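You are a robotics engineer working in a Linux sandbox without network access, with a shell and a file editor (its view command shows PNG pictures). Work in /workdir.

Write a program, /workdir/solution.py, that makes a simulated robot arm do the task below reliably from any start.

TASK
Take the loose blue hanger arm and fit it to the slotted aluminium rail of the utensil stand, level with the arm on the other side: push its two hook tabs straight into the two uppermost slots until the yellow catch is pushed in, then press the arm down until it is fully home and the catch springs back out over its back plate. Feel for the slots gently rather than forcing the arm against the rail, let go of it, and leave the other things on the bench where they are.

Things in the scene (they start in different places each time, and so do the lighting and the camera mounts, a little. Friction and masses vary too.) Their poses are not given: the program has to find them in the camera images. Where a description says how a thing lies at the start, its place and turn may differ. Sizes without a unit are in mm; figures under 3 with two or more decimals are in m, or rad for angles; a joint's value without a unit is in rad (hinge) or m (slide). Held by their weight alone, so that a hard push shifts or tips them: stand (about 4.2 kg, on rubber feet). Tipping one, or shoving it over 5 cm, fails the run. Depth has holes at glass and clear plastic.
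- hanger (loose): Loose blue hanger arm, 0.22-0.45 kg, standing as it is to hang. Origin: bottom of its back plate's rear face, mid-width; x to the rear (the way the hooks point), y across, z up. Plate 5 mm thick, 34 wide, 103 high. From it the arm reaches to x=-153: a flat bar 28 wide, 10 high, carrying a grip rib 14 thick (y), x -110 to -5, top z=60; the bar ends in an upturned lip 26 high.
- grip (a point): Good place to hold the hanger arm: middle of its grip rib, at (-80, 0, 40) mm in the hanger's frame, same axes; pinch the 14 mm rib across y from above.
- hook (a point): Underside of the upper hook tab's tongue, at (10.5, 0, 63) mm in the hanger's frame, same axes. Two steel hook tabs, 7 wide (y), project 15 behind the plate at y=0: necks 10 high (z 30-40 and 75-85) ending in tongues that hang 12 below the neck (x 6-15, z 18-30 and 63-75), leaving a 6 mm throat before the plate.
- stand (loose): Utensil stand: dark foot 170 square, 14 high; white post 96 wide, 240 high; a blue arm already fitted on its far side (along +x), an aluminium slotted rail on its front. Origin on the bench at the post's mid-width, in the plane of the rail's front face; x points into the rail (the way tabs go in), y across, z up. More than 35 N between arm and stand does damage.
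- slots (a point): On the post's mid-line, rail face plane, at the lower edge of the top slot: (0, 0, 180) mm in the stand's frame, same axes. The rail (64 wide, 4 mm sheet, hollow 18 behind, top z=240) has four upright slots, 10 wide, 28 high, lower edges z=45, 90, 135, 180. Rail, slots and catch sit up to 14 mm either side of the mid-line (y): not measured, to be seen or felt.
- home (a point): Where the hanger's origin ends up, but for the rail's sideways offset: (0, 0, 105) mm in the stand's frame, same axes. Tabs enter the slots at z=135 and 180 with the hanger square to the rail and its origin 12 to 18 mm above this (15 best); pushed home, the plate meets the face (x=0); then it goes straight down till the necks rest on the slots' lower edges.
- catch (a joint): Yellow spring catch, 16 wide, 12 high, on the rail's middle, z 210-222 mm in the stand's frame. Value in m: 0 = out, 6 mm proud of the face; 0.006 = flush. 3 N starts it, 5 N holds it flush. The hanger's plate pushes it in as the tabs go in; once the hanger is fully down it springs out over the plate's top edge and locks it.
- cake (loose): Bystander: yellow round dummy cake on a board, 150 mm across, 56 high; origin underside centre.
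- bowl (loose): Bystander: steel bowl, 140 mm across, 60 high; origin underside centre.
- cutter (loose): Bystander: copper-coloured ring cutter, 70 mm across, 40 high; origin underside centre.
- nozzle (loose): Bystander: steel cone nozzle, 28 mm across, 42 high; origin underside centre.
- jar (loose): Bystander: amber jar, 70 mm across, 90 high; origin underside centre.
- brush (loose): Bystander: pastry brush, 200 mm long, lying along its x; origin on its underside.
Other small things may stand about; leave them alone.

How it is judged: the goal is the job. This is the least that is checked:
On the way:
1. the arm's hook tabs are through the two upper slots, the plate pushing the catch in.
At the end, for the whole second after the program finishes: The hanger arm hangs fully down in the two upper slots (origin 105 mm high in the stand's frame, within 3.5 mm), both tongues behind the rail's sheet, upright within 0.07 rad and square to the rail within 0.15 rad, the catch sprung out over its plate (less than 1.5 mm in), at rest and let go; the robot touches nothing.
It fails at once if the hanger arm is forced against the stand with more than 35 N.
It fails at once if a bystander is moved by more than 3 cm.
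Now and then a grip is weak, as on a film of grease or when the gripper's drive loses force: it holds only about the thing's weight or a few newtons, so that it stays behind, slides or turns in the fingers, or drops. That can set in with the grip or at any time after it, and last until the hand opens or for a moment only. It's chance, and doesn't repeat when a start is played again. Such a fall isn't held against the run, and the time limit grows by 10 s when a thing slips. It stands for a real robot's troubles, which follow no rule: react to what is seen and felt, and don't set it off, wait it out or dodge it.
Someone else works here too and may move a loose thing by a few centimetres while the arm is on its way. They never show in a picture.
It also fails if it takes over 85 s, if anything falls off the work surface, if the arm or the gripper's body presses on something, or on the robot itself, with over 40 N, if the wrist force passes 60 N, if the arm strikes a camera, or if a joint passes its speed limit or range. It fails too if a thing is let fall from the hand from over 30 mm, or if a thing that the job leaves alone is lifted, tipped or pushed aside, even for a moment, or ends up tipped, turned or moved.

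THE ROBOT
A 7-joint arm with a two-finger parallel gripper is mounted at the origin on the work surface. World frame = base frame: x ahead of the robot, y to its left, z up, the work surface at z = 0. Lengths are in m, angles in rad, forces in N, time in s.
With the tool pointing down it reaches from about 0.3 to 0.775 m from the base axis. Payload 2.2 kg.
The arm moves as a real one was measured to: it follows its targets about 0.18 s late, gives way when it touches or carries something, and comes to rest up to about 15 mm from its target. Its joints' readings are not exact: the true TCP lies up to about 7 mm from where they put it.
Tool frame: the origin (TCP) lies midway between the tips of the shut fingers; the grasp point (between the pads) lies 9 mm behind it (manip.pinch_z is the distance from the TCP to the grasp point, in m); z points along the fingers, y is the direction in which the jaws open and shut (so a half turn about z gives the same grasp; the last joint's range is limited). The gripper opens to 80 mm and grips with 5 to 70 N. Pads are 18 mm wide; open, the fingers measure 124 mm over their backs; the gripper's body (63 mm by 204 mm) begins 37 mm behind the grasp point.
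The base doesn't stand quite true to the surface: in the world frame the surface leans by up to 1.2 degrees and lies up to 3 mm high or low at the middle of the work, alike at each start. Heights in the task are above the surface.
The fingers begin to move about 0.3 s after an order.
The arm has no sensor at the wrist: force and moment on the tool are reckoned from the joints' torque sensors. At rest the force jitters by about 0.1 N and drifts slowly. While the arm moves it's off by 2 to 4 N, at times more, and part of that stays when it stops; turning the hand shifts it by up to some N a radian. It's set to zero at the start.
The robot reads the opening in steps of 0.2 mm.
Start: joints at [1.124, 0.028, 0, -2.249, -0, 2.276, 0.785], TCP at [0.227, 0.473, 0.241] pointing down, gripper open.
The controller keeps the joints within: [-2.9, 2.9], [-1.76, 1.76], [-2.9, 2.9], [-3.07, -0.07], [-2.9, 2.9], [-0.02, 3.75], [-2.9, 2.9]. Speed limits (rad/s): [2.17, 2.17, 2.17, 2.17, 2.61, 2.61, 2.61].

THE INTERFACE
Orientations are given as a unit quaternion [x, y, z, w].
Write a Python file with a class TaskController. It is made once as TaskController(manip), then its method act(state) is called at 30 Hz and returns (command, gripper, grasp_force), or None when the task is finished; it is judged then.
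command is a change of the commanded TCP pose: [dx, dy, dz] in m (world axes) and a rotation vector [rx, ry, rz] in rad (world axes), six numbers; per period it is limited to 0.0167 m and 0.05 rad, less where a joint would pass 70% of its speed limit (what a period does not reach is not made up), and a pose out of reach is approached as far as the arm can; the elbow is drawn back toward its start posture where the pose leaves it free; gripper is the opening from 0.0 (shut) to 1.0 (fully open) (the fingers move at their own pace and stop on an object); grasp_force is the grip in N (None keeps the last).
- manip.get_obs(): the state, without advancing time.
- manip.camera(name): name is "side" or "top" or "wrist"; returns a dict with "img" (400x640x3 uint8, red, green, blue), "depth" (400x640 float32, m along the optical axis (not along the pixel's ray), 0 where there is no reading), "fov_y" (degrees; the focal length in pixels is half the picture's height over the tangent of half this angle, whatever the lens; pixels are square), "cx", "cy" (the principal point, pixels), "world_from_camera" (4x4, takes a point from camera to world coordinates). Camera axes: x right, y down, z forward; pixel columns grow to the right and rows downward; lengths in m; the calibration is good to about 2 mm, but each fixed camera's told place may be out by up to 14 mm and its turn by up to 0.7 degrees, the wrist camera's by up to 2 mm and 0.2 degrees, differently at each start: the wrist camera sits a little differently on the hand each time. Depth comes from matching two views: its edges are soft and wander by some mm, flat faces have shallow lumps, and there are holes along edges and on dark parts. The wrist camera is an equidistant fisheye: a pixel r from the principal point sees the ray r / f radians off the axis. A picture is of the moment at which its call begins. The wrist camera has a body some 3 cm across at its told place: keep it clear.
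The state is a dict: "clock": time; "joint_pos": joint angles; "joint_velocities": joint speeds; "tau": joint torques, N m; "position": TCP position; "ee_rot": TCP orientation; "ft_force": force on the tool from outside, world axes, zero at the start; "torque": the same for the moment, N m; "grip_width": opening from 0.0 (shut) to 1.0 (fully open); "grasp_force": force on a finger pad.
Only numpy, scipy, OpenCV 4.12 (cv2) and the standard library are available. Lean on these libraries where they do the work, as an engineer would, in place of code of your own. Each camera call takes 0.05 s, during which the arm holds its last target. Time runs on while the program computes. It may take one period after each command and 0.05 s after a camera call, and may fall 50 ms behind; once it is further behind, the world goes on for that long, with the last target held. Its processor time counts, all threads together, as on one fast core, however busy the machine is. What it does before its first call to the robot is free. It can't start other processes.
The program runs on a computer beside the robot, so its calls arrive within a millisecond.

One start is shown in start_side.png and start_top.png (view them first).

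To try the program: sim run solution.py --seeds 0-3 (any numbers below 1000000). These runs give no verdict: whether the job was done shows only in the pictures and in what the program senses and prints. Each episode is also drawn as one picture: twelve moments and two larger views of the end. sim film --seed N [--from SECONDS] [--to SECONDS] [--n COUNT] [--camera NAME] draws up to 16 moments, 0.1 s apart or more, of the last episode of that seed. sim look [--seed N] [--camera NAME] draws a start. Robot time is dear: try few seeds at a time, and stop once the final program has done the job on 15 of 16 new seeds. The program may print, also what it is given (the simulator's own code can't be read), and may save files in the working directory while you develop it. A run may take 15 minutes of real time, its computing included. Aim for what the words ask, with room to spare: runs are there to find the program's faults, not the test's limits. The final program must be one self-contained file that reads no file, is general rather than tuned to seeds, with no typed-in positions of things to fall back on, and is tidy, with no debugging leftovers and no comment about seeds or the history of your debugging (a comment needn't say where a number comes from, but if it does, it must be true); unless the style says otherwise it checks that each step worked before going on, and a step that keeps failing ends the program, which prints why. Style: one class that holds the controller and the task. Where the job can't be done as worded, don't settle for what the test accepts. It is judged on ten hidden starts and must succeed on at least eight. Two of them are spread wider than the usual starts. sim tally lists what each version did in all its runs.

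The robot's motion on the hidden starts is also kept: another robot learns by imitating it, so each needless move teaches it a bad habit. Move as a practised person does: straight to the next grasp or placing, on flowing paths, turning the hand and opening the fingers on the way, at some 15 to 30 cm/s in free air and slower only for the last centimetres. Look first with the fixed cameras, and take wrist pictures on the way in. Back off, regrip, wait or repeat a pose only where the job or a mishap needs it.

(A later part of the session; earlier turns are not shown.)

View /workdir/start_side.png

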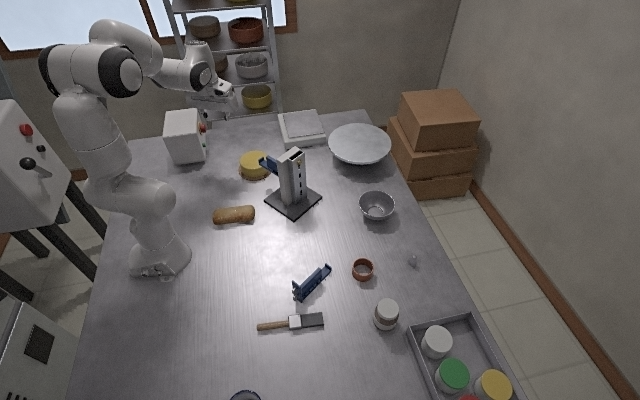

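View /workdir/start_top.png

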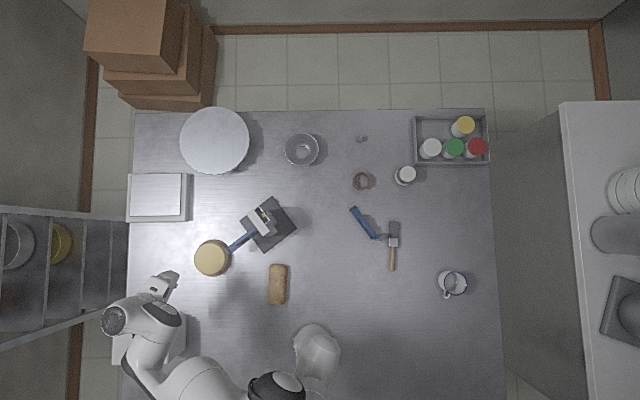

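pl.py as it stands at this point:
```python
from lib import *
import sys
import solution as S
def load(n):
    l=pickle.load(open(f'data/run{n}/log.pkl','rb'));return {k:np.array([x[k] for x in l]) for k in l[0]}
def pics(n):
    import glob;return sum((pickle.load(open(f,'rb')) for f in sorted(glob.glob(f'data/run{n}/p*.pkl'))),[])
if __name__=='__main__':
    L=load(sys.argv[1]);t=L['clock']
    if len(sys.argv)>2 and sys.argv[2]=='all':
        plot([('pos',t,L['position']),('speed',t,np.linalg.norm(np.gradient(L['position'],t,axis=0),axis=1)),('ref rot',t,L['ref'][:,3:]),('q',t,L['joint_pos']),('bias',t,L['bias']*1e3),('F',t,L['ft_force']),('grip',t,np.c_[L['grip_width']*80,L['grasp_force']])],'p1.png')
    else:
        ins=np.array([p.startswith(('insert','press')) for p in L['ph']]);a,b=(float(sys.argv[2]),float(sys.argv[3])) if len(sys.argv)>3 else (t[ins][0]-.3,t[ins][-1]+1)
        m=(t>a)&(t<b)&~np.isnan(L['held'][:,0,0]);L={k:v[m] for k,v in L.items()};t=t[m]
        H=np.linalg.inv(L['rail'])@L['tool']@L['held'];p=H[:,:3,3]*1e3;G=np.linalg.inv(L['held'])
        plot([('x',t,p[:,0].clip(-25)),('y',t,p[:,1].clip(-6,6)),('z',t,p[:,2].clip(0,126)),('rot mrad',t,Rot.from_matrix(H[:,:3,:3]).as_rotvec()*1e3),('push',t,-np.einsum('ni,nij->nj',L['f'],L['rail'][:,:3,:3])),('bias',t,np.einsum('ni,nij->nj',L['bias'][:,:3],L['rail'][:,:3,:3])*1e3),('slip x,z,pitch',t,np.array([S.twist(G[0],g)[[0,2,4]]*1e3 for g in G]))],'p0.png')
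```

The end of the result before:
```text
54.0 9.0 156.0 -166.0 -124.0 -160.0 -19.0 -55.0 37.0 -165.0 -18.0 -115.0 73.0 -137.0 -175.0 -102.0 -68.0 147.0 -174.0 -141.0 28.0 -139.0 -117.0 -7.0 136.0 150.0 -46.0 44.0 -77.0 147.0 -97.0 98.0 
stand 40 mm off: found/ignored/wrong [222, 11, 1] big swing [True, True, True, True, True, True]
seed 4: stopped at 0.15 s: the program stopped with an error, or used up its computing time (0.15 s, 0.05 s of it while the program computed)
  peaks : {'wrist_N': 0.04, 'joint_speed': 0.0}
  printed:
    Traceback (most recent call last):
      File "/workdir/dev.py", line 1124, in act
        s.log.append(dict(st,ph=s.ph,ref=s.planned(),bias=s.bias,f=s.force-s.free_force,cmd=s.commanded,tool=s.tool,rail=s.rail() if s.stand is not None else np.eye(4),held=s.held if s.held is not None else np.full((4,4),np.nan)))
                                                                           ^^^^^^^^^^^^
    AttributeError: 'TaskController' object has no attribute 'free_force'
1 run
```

```bash
cd /workdir; sed -i 's/free_force/force_zero/' dev.sh; ./dev.sh 4 x.py; python3 pl.py 4
```

View /workdir/p0.png

```text
seed 4: ran (20.7 s, 0.13 s of it while the program computed)
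  peaks : {'wrist_N': 12.2, 'joint_speed': 0.4}
  printed:
    The hanger is home, 104.6 mm high; the catch is 5.8 mm out.
    Attempt 1 ended at 14.7 s: TEST.
    The hanger is home, 104.5 mm high; the catch is 6.2 mm out.
    ID 2d4d63 pick/grip@4.2 carry@4.8 insert@7.9 insert/feel_for_slots@9.3 insert@11.7 press_home@12.3 leave/leave/let_go@13.2 leave/leave@13.7 regrip@14.7 regrip/grip@15.6 press_home@16.3 leave/leave/let_go@17.7 leave/leave@18.2 @19.2
    slots 1 2.84 0.0 []
seed 4 drawn, picture: /workdir/pics/film_73_4.png
1 run
```

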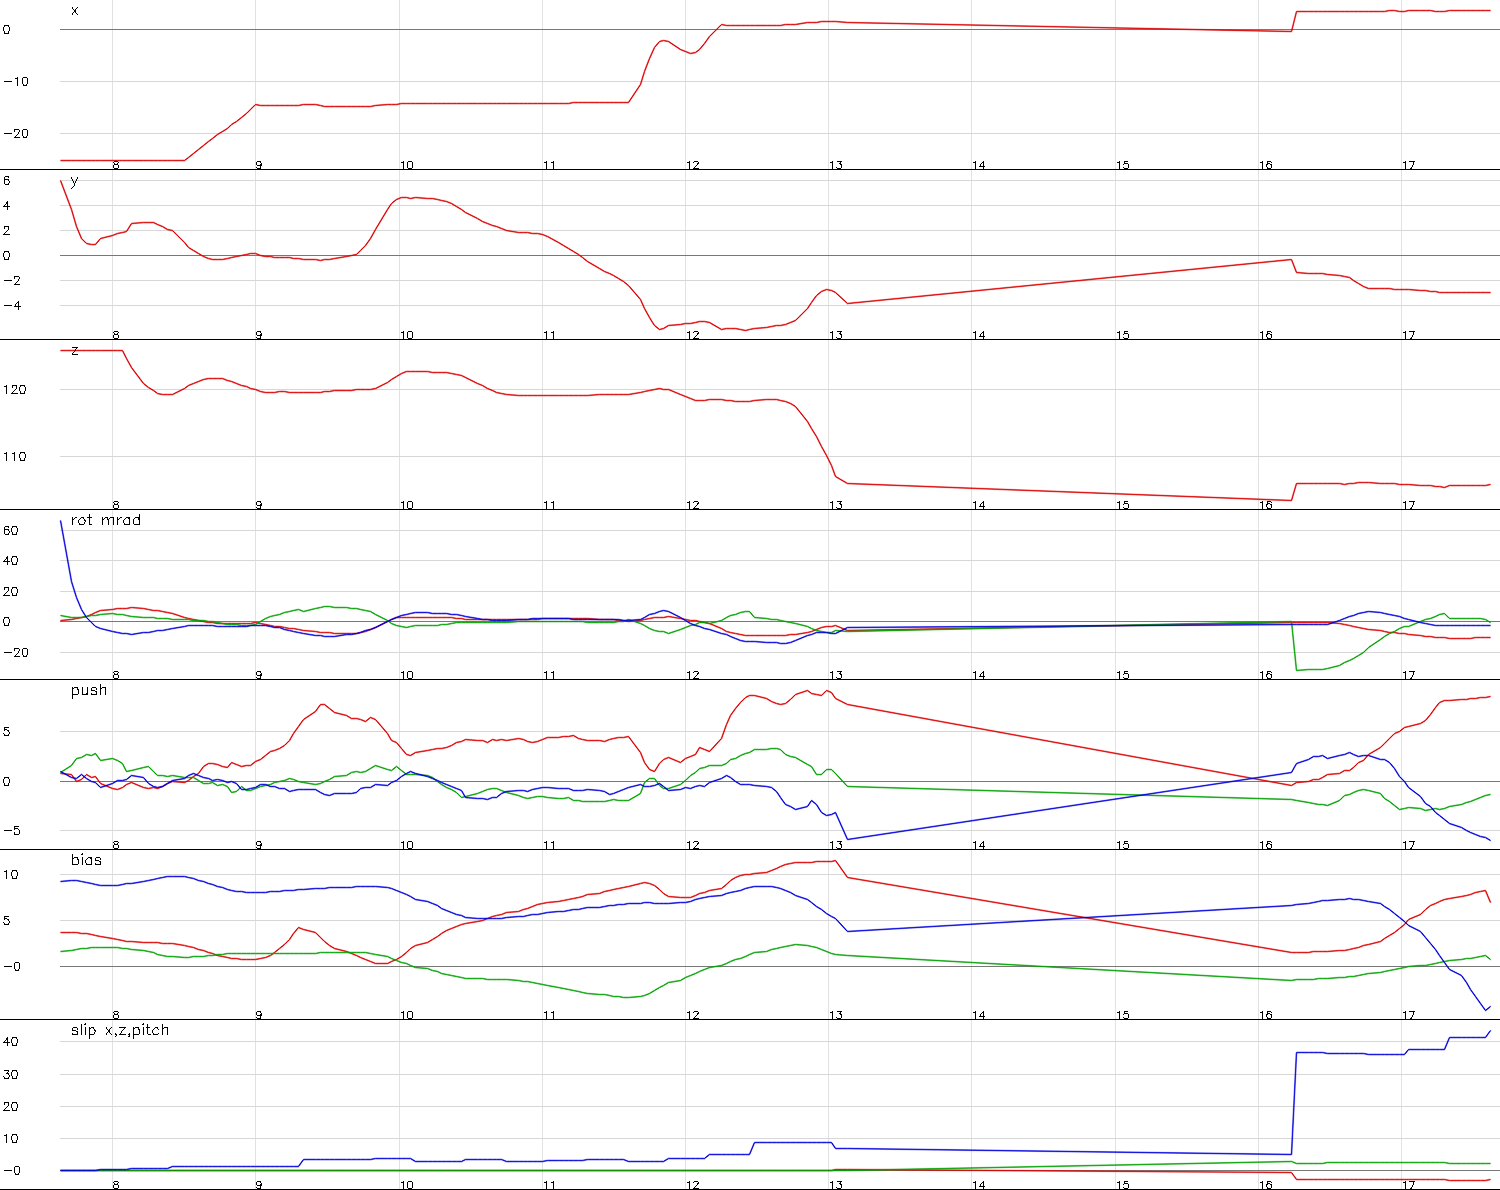

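```bash
cd /workdir; ./dev.sh 16 x_drop.py; sim run solution.py --seeds 100-107 | sed 's/(forces smoothed.*limit)//'
```

```text
seed 16: ran (40.23 s, 0.24 s of it while the program computed)
  peaks : {'wrist_N': 24.74, 'joint_speed': 0.7}; upsets: ['hanger was moved 20 mm at 3.2 s']
  printed:
    Attempt 1 ended at 17.7 s: TEST drop.
    The hanger is home, 104.3 mm high; the catch is 6.7 mm out.
    ID cca051 pick/grip@4.5 carry@5.2 recover/search@17.7 stand_up@18.8 pick@26.9 pick/grip@29.6 carry/carry@30.3 insert@34.4 press_home@36.3 leave/let_go@37.2 leave@37.7 @38.7
    slots 2 2.79 0.03 []
seed 16 drawn, picture: /workdir/pics/film_74_16.png
1 run
seed 100: ran (14.57 s)
  peaks : {'wrist_N': 11.86, 'joint_speed': 0.54}
  printed:
    The hanger is home, 104.3 mm high; the catch is 5.7 mm out.
seed 101: ran (13.42 s)
  peaks : {'wrist_N': 10.65, 'joint_speed': 0.56}
  printed:
    The hanger is home, 103.8 mm high; the catch is 6.1 mm out.
seed 102: ran (13.98 s)
  peaks : {'wrist_N': 12.11, 'joint_speed': 0.32}; upsets: ['hanger was moved 26 mm at 2.9 s']
  printed:
    The hanger is home, 104.3 mm high; the catch is 6.3 mm out.
seed 103: ran (14.87 s, 0.06 s of it while the program computed)
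  peaks : {'wrist_N': 13.05, 'joint_speed': 0.4}; upsets: ['hanger was moved 18 mm at 3.7 s']
  printed:
    The hanger is home, 104.8 mm high; the catch is 5.8 mm out.
seed 104: ran (14.2 s)
  peaks : {'wrist_N': 11.78, 'joint_speed': 0.31}
  printed:
    The hanger is home, 104.4 mm high; the catch is 5.7 mm out.
seed 105: ran (13.63 s)
  peaks : {'wrist_N': 11.37, 'joint_speed': 0.3}; upsets: ['hanger was moved 29 mm at 3.7 s']
  printed:
    The hanger is home, 104.4 mm high; the catch is 6.0 mm out.
seed 106: ran (13.37 s)
  peaks : {'wrist_N': 10.71, 'joint_speed': 0.55}
  printed:
    The hanger is home, 104.0 mm high; the catch is 6.2 mm out.
seed 107: ran (15.52 s, 0.06 s of it while the program computed)
  peaks : {'wrist_N': 12.43, 'joint_speed': 0.42}
  printed:
    The hanger is home, 104.2 mm high; the catch is 6.0 mm out.
seed 100 drawn, picture: /workdir/pics/film_82_100.png
seed 101 drawn, picture: /workdir/pics/film_82_101.png
seed 102 drawn, picture: /workdir/pics/film_82_102.png
seed 103 drawn, picture: /workdir/pics/film_82_103.png
seed 104 drawn, picture: /workdir/pics/film_82_104.png
seed 105 drawn, picture: /workdir/pics/film_82_105.png
seed 106 drawn, picture: /workdir/pics/film_82_106.png
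seed 107 drawn, picture: /workdir/pics/film_82_107.png
8 run
```

```bash
cd /workdir; python3 - <<'E'
from pl import *
L=load(16);t=L['clock'];m=(t>21)&(t<28)
print(t[np.linalg.norm(L['ft_force'],axis=1).argmax()])
plot([('z meas, ref',t[m],np.c_[L['position'][m,2],L['ref'][m,2]]*1e3),('pitch',t[m],L['ref'][m,4]),('bias',t[m],L['bias'][m,:3]*1e3),('F',t[m],L['ft_force'][m]),('grip',t[m],np.c_[L['grip_width']*80,L['grasp_force']][m])],'p1.png',1100,140)
E
sim film --seed 16 --from 24 --to 27.2 --n 12 --camera wrist; cp $(ls -t pics/* | head -1) m.png
```

View /workdir/p1.png

View /workdir/m.png

```text
12.6333
picture: /workdir/pics/part_3_16.png
```

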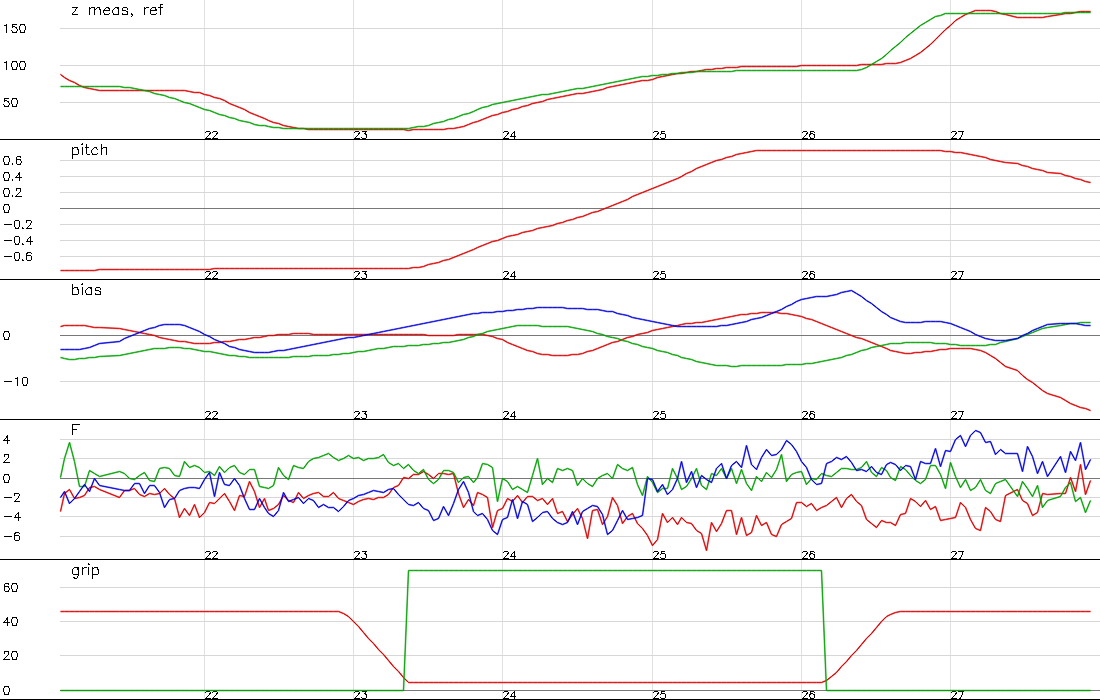

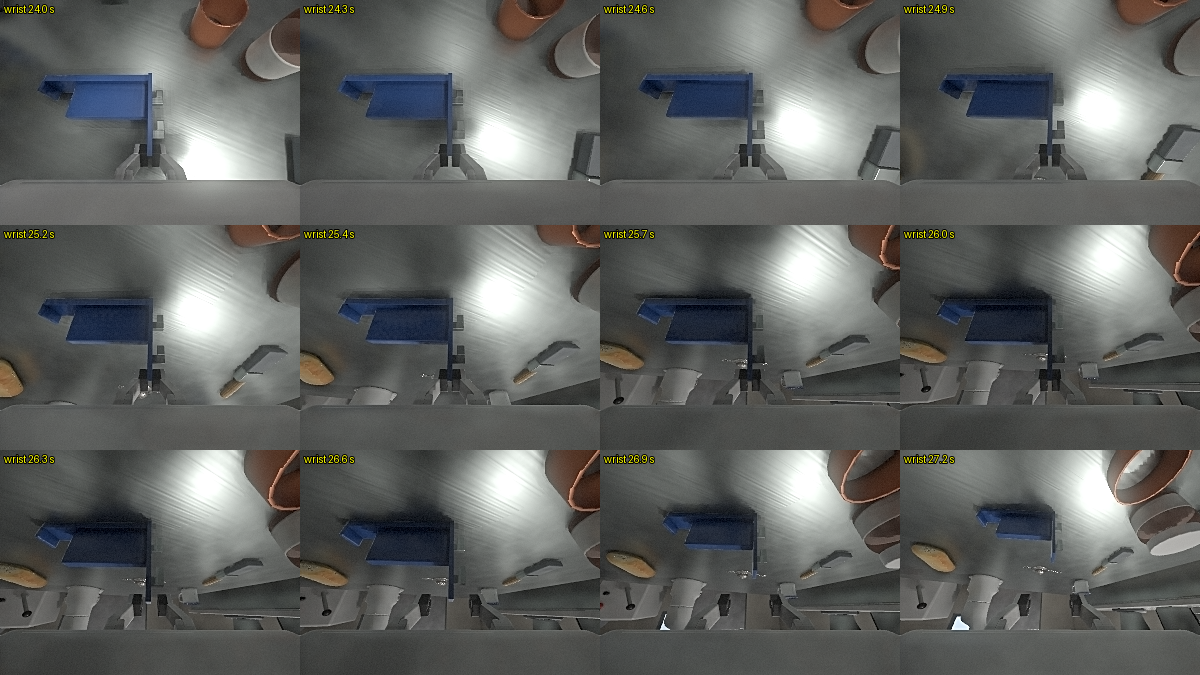

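```bash
cd /workdir; sim run solution.py --seeds 108-115 | sed 's/(forces smoothed.*limit)//' | grep -v drawn; sim tally; python3 - <<'E'
import glob,cv2,lib
lib.sheet([cv2.putText(cv2.imread(sorted(glob.glob(f'pics/film_*_{s}.png'))[-1])[770:1060,180:420].copy(),str(s),(4,16),0,.5,(0,0,255),1) for s in range(100,116)],'m.png',6,1.3)
E
```

View /workdir/m.png

```text
seed 108: ran (15.08 s)
  peaks : {'wrist_N': 13.31, 'joint_speed': 0.54}; upsets: ['hanger was moved 27 mm at 3.8 s']
  printed:
    The hanger is home, 103.9 mm high; the catch is 7.0 mm out.
seed 109: ran (14.6 s, 0.05 s of it while the program computed)
  peaks : {'wrist_N': 12.37, 'joint_speed': 0.53}
  printed:
    The hanger is home, 104.2 mm high; the catch is 6.1 mm out.
seed 110: ran (18.73 s)
  peaks : {'wrist_N': 11.63, 'joint_speed': 0.52}
  printed:
    Attempt 1 ended at 7.8 s: the hanger is slipping in the fingers.
    The hanger is home, 104.4 mm high; the catch is 5.8 mm out.
seed 111: ran (13.85 s)
  peaks : {'wrist_N': 11.64, 'joint_speed': 0.54}
  printed:
    The hanger is home, 103.8 mm high; the catch is 6.1 mm out.
seed 112: ran (17.12 s)
  peaks : {'wrist_N': 11.35, 'joint_speed': 0.56}
  printed:
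    The hanger is home, 104.4 mm high; the catch is 6.5 mm out.
seed 113: ran (14.82 s)
  peaks : {'wrist_N': 12.61, 'joint_speed': 0.32}
  printed:
    The hanger is home, 104.5 mm high; the catch is 6.5 mm out.
seed 114: ran (15.37 s, 0.12 s of it while the program computed)
  peaks : {'wrist_N': 9.84, 'joint_speed': 0.53}
  printed:
    The hanger slipped a little at 11.5 s; going on.
    The hanger is home, 104.0 mm high; the catch is 6.3 mm out.
seed 115: ran (13.62 s)
  peaks : {'wrist_N': 11.62, 'joint_speed': 0.28}
  printed:
    The hanger is home, 104.6 mm high; the catch is 6.2 mm out.
8 run
versions 1-8: 53 runs
version 9, dev.py: 2 runs, on seeds 15-16; peak wrist force 23 N, highest fall 0 mm, largest shift of a thing to be left alone 0 mm
version 10, dev.py: 2 runs, on seeds 15-16; peak wrist force 21 N, highest fall 0 mm, largest shift of a thing to be left alone 0 mm
version 11, dev.py: 9 runs, on seeds 0-1,19-23,27,29; peak wrist force 15 N, highest fall 0 mm, largest shift of a thing to be left alone 0 mm
version 12, dev.py: 1 runs, on seeds 1; peak wrist force 13 N, highest fall 0 mm, largest shift of a thing to be left alone 0 mm
version 13, dev.py: 1 runs, on seeds 24; peak wrist force 11 N, highest fall 0 mm, largest shift of a thing to be left alone 0 mm
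version 14, dev.py: 1 runs, on seeds 25; peak wrist force 10 N, highest fall 0 mm, largest shift of a thing to be left alone 0 mm
version 15, dev.py: 1 runs, on seeds 26; peak wrist force 16 N, highest fall 0 mm, largest shift of a thing to be left alone 0 mm
version 16, dev.py: 1 runs, on seeds 30; peak wrist force 10 N, highest fall 64 mm, largest shift of a thing to be left alone 0 mm
version 17, dev.py: 1 runs, on seeds 4; peak wrist force 0 N, highest fall 0 mm, largest shift of a thing to be left alone 0 mm
version 18, dev.py: 1 runs, on seeds 4; peak wrist force 12 N, highest fall 0 mm, largest shift of a thing to be left alone 0 mm
version 19, dev.py: 1 runs, on seeds 16; peak wrist force 25 N, highest fall 0 mm, largest shift of a thing to be left alone 0 mm
version 20, solution.py as it stands: 16 runs, on seeds 100-115; peak wrist force 13 N, highest fall 0 mm, largest shift of a thing to be left alone 0 mm
```

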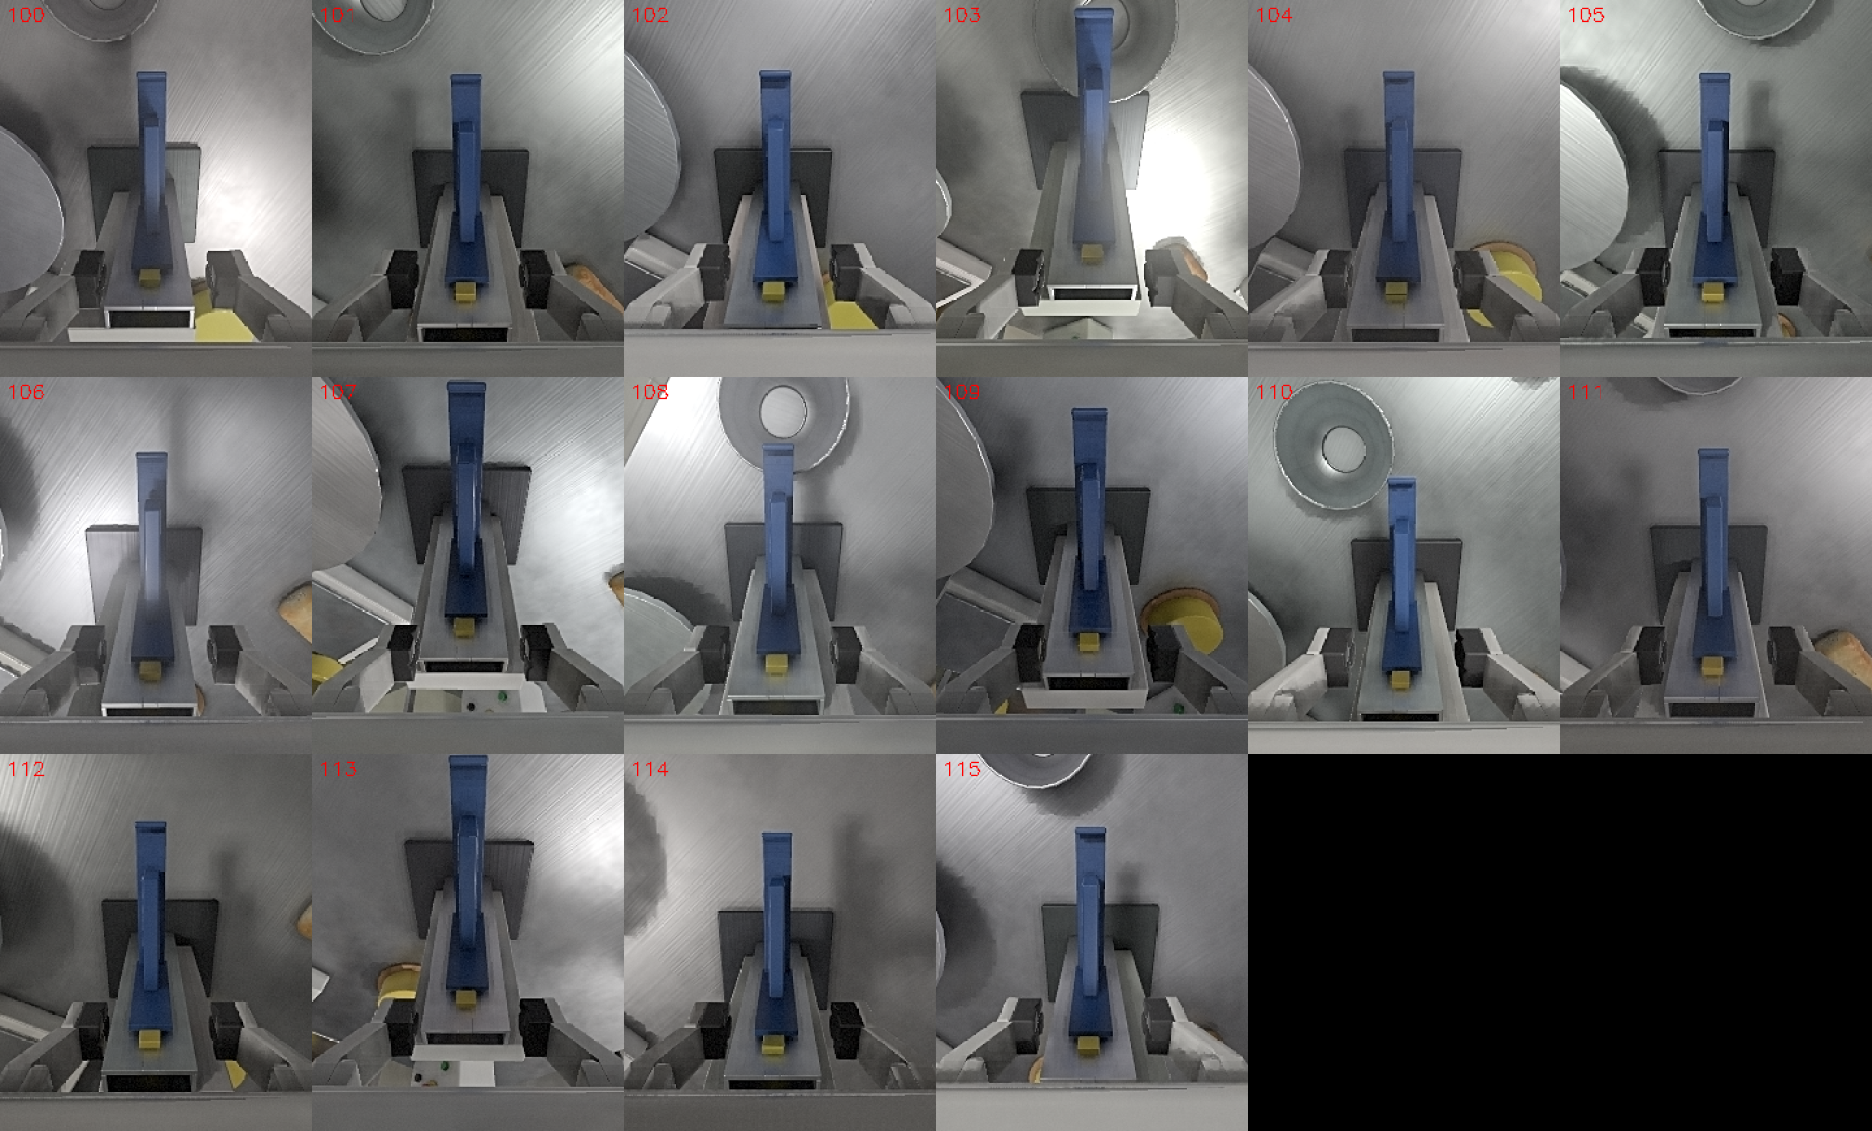

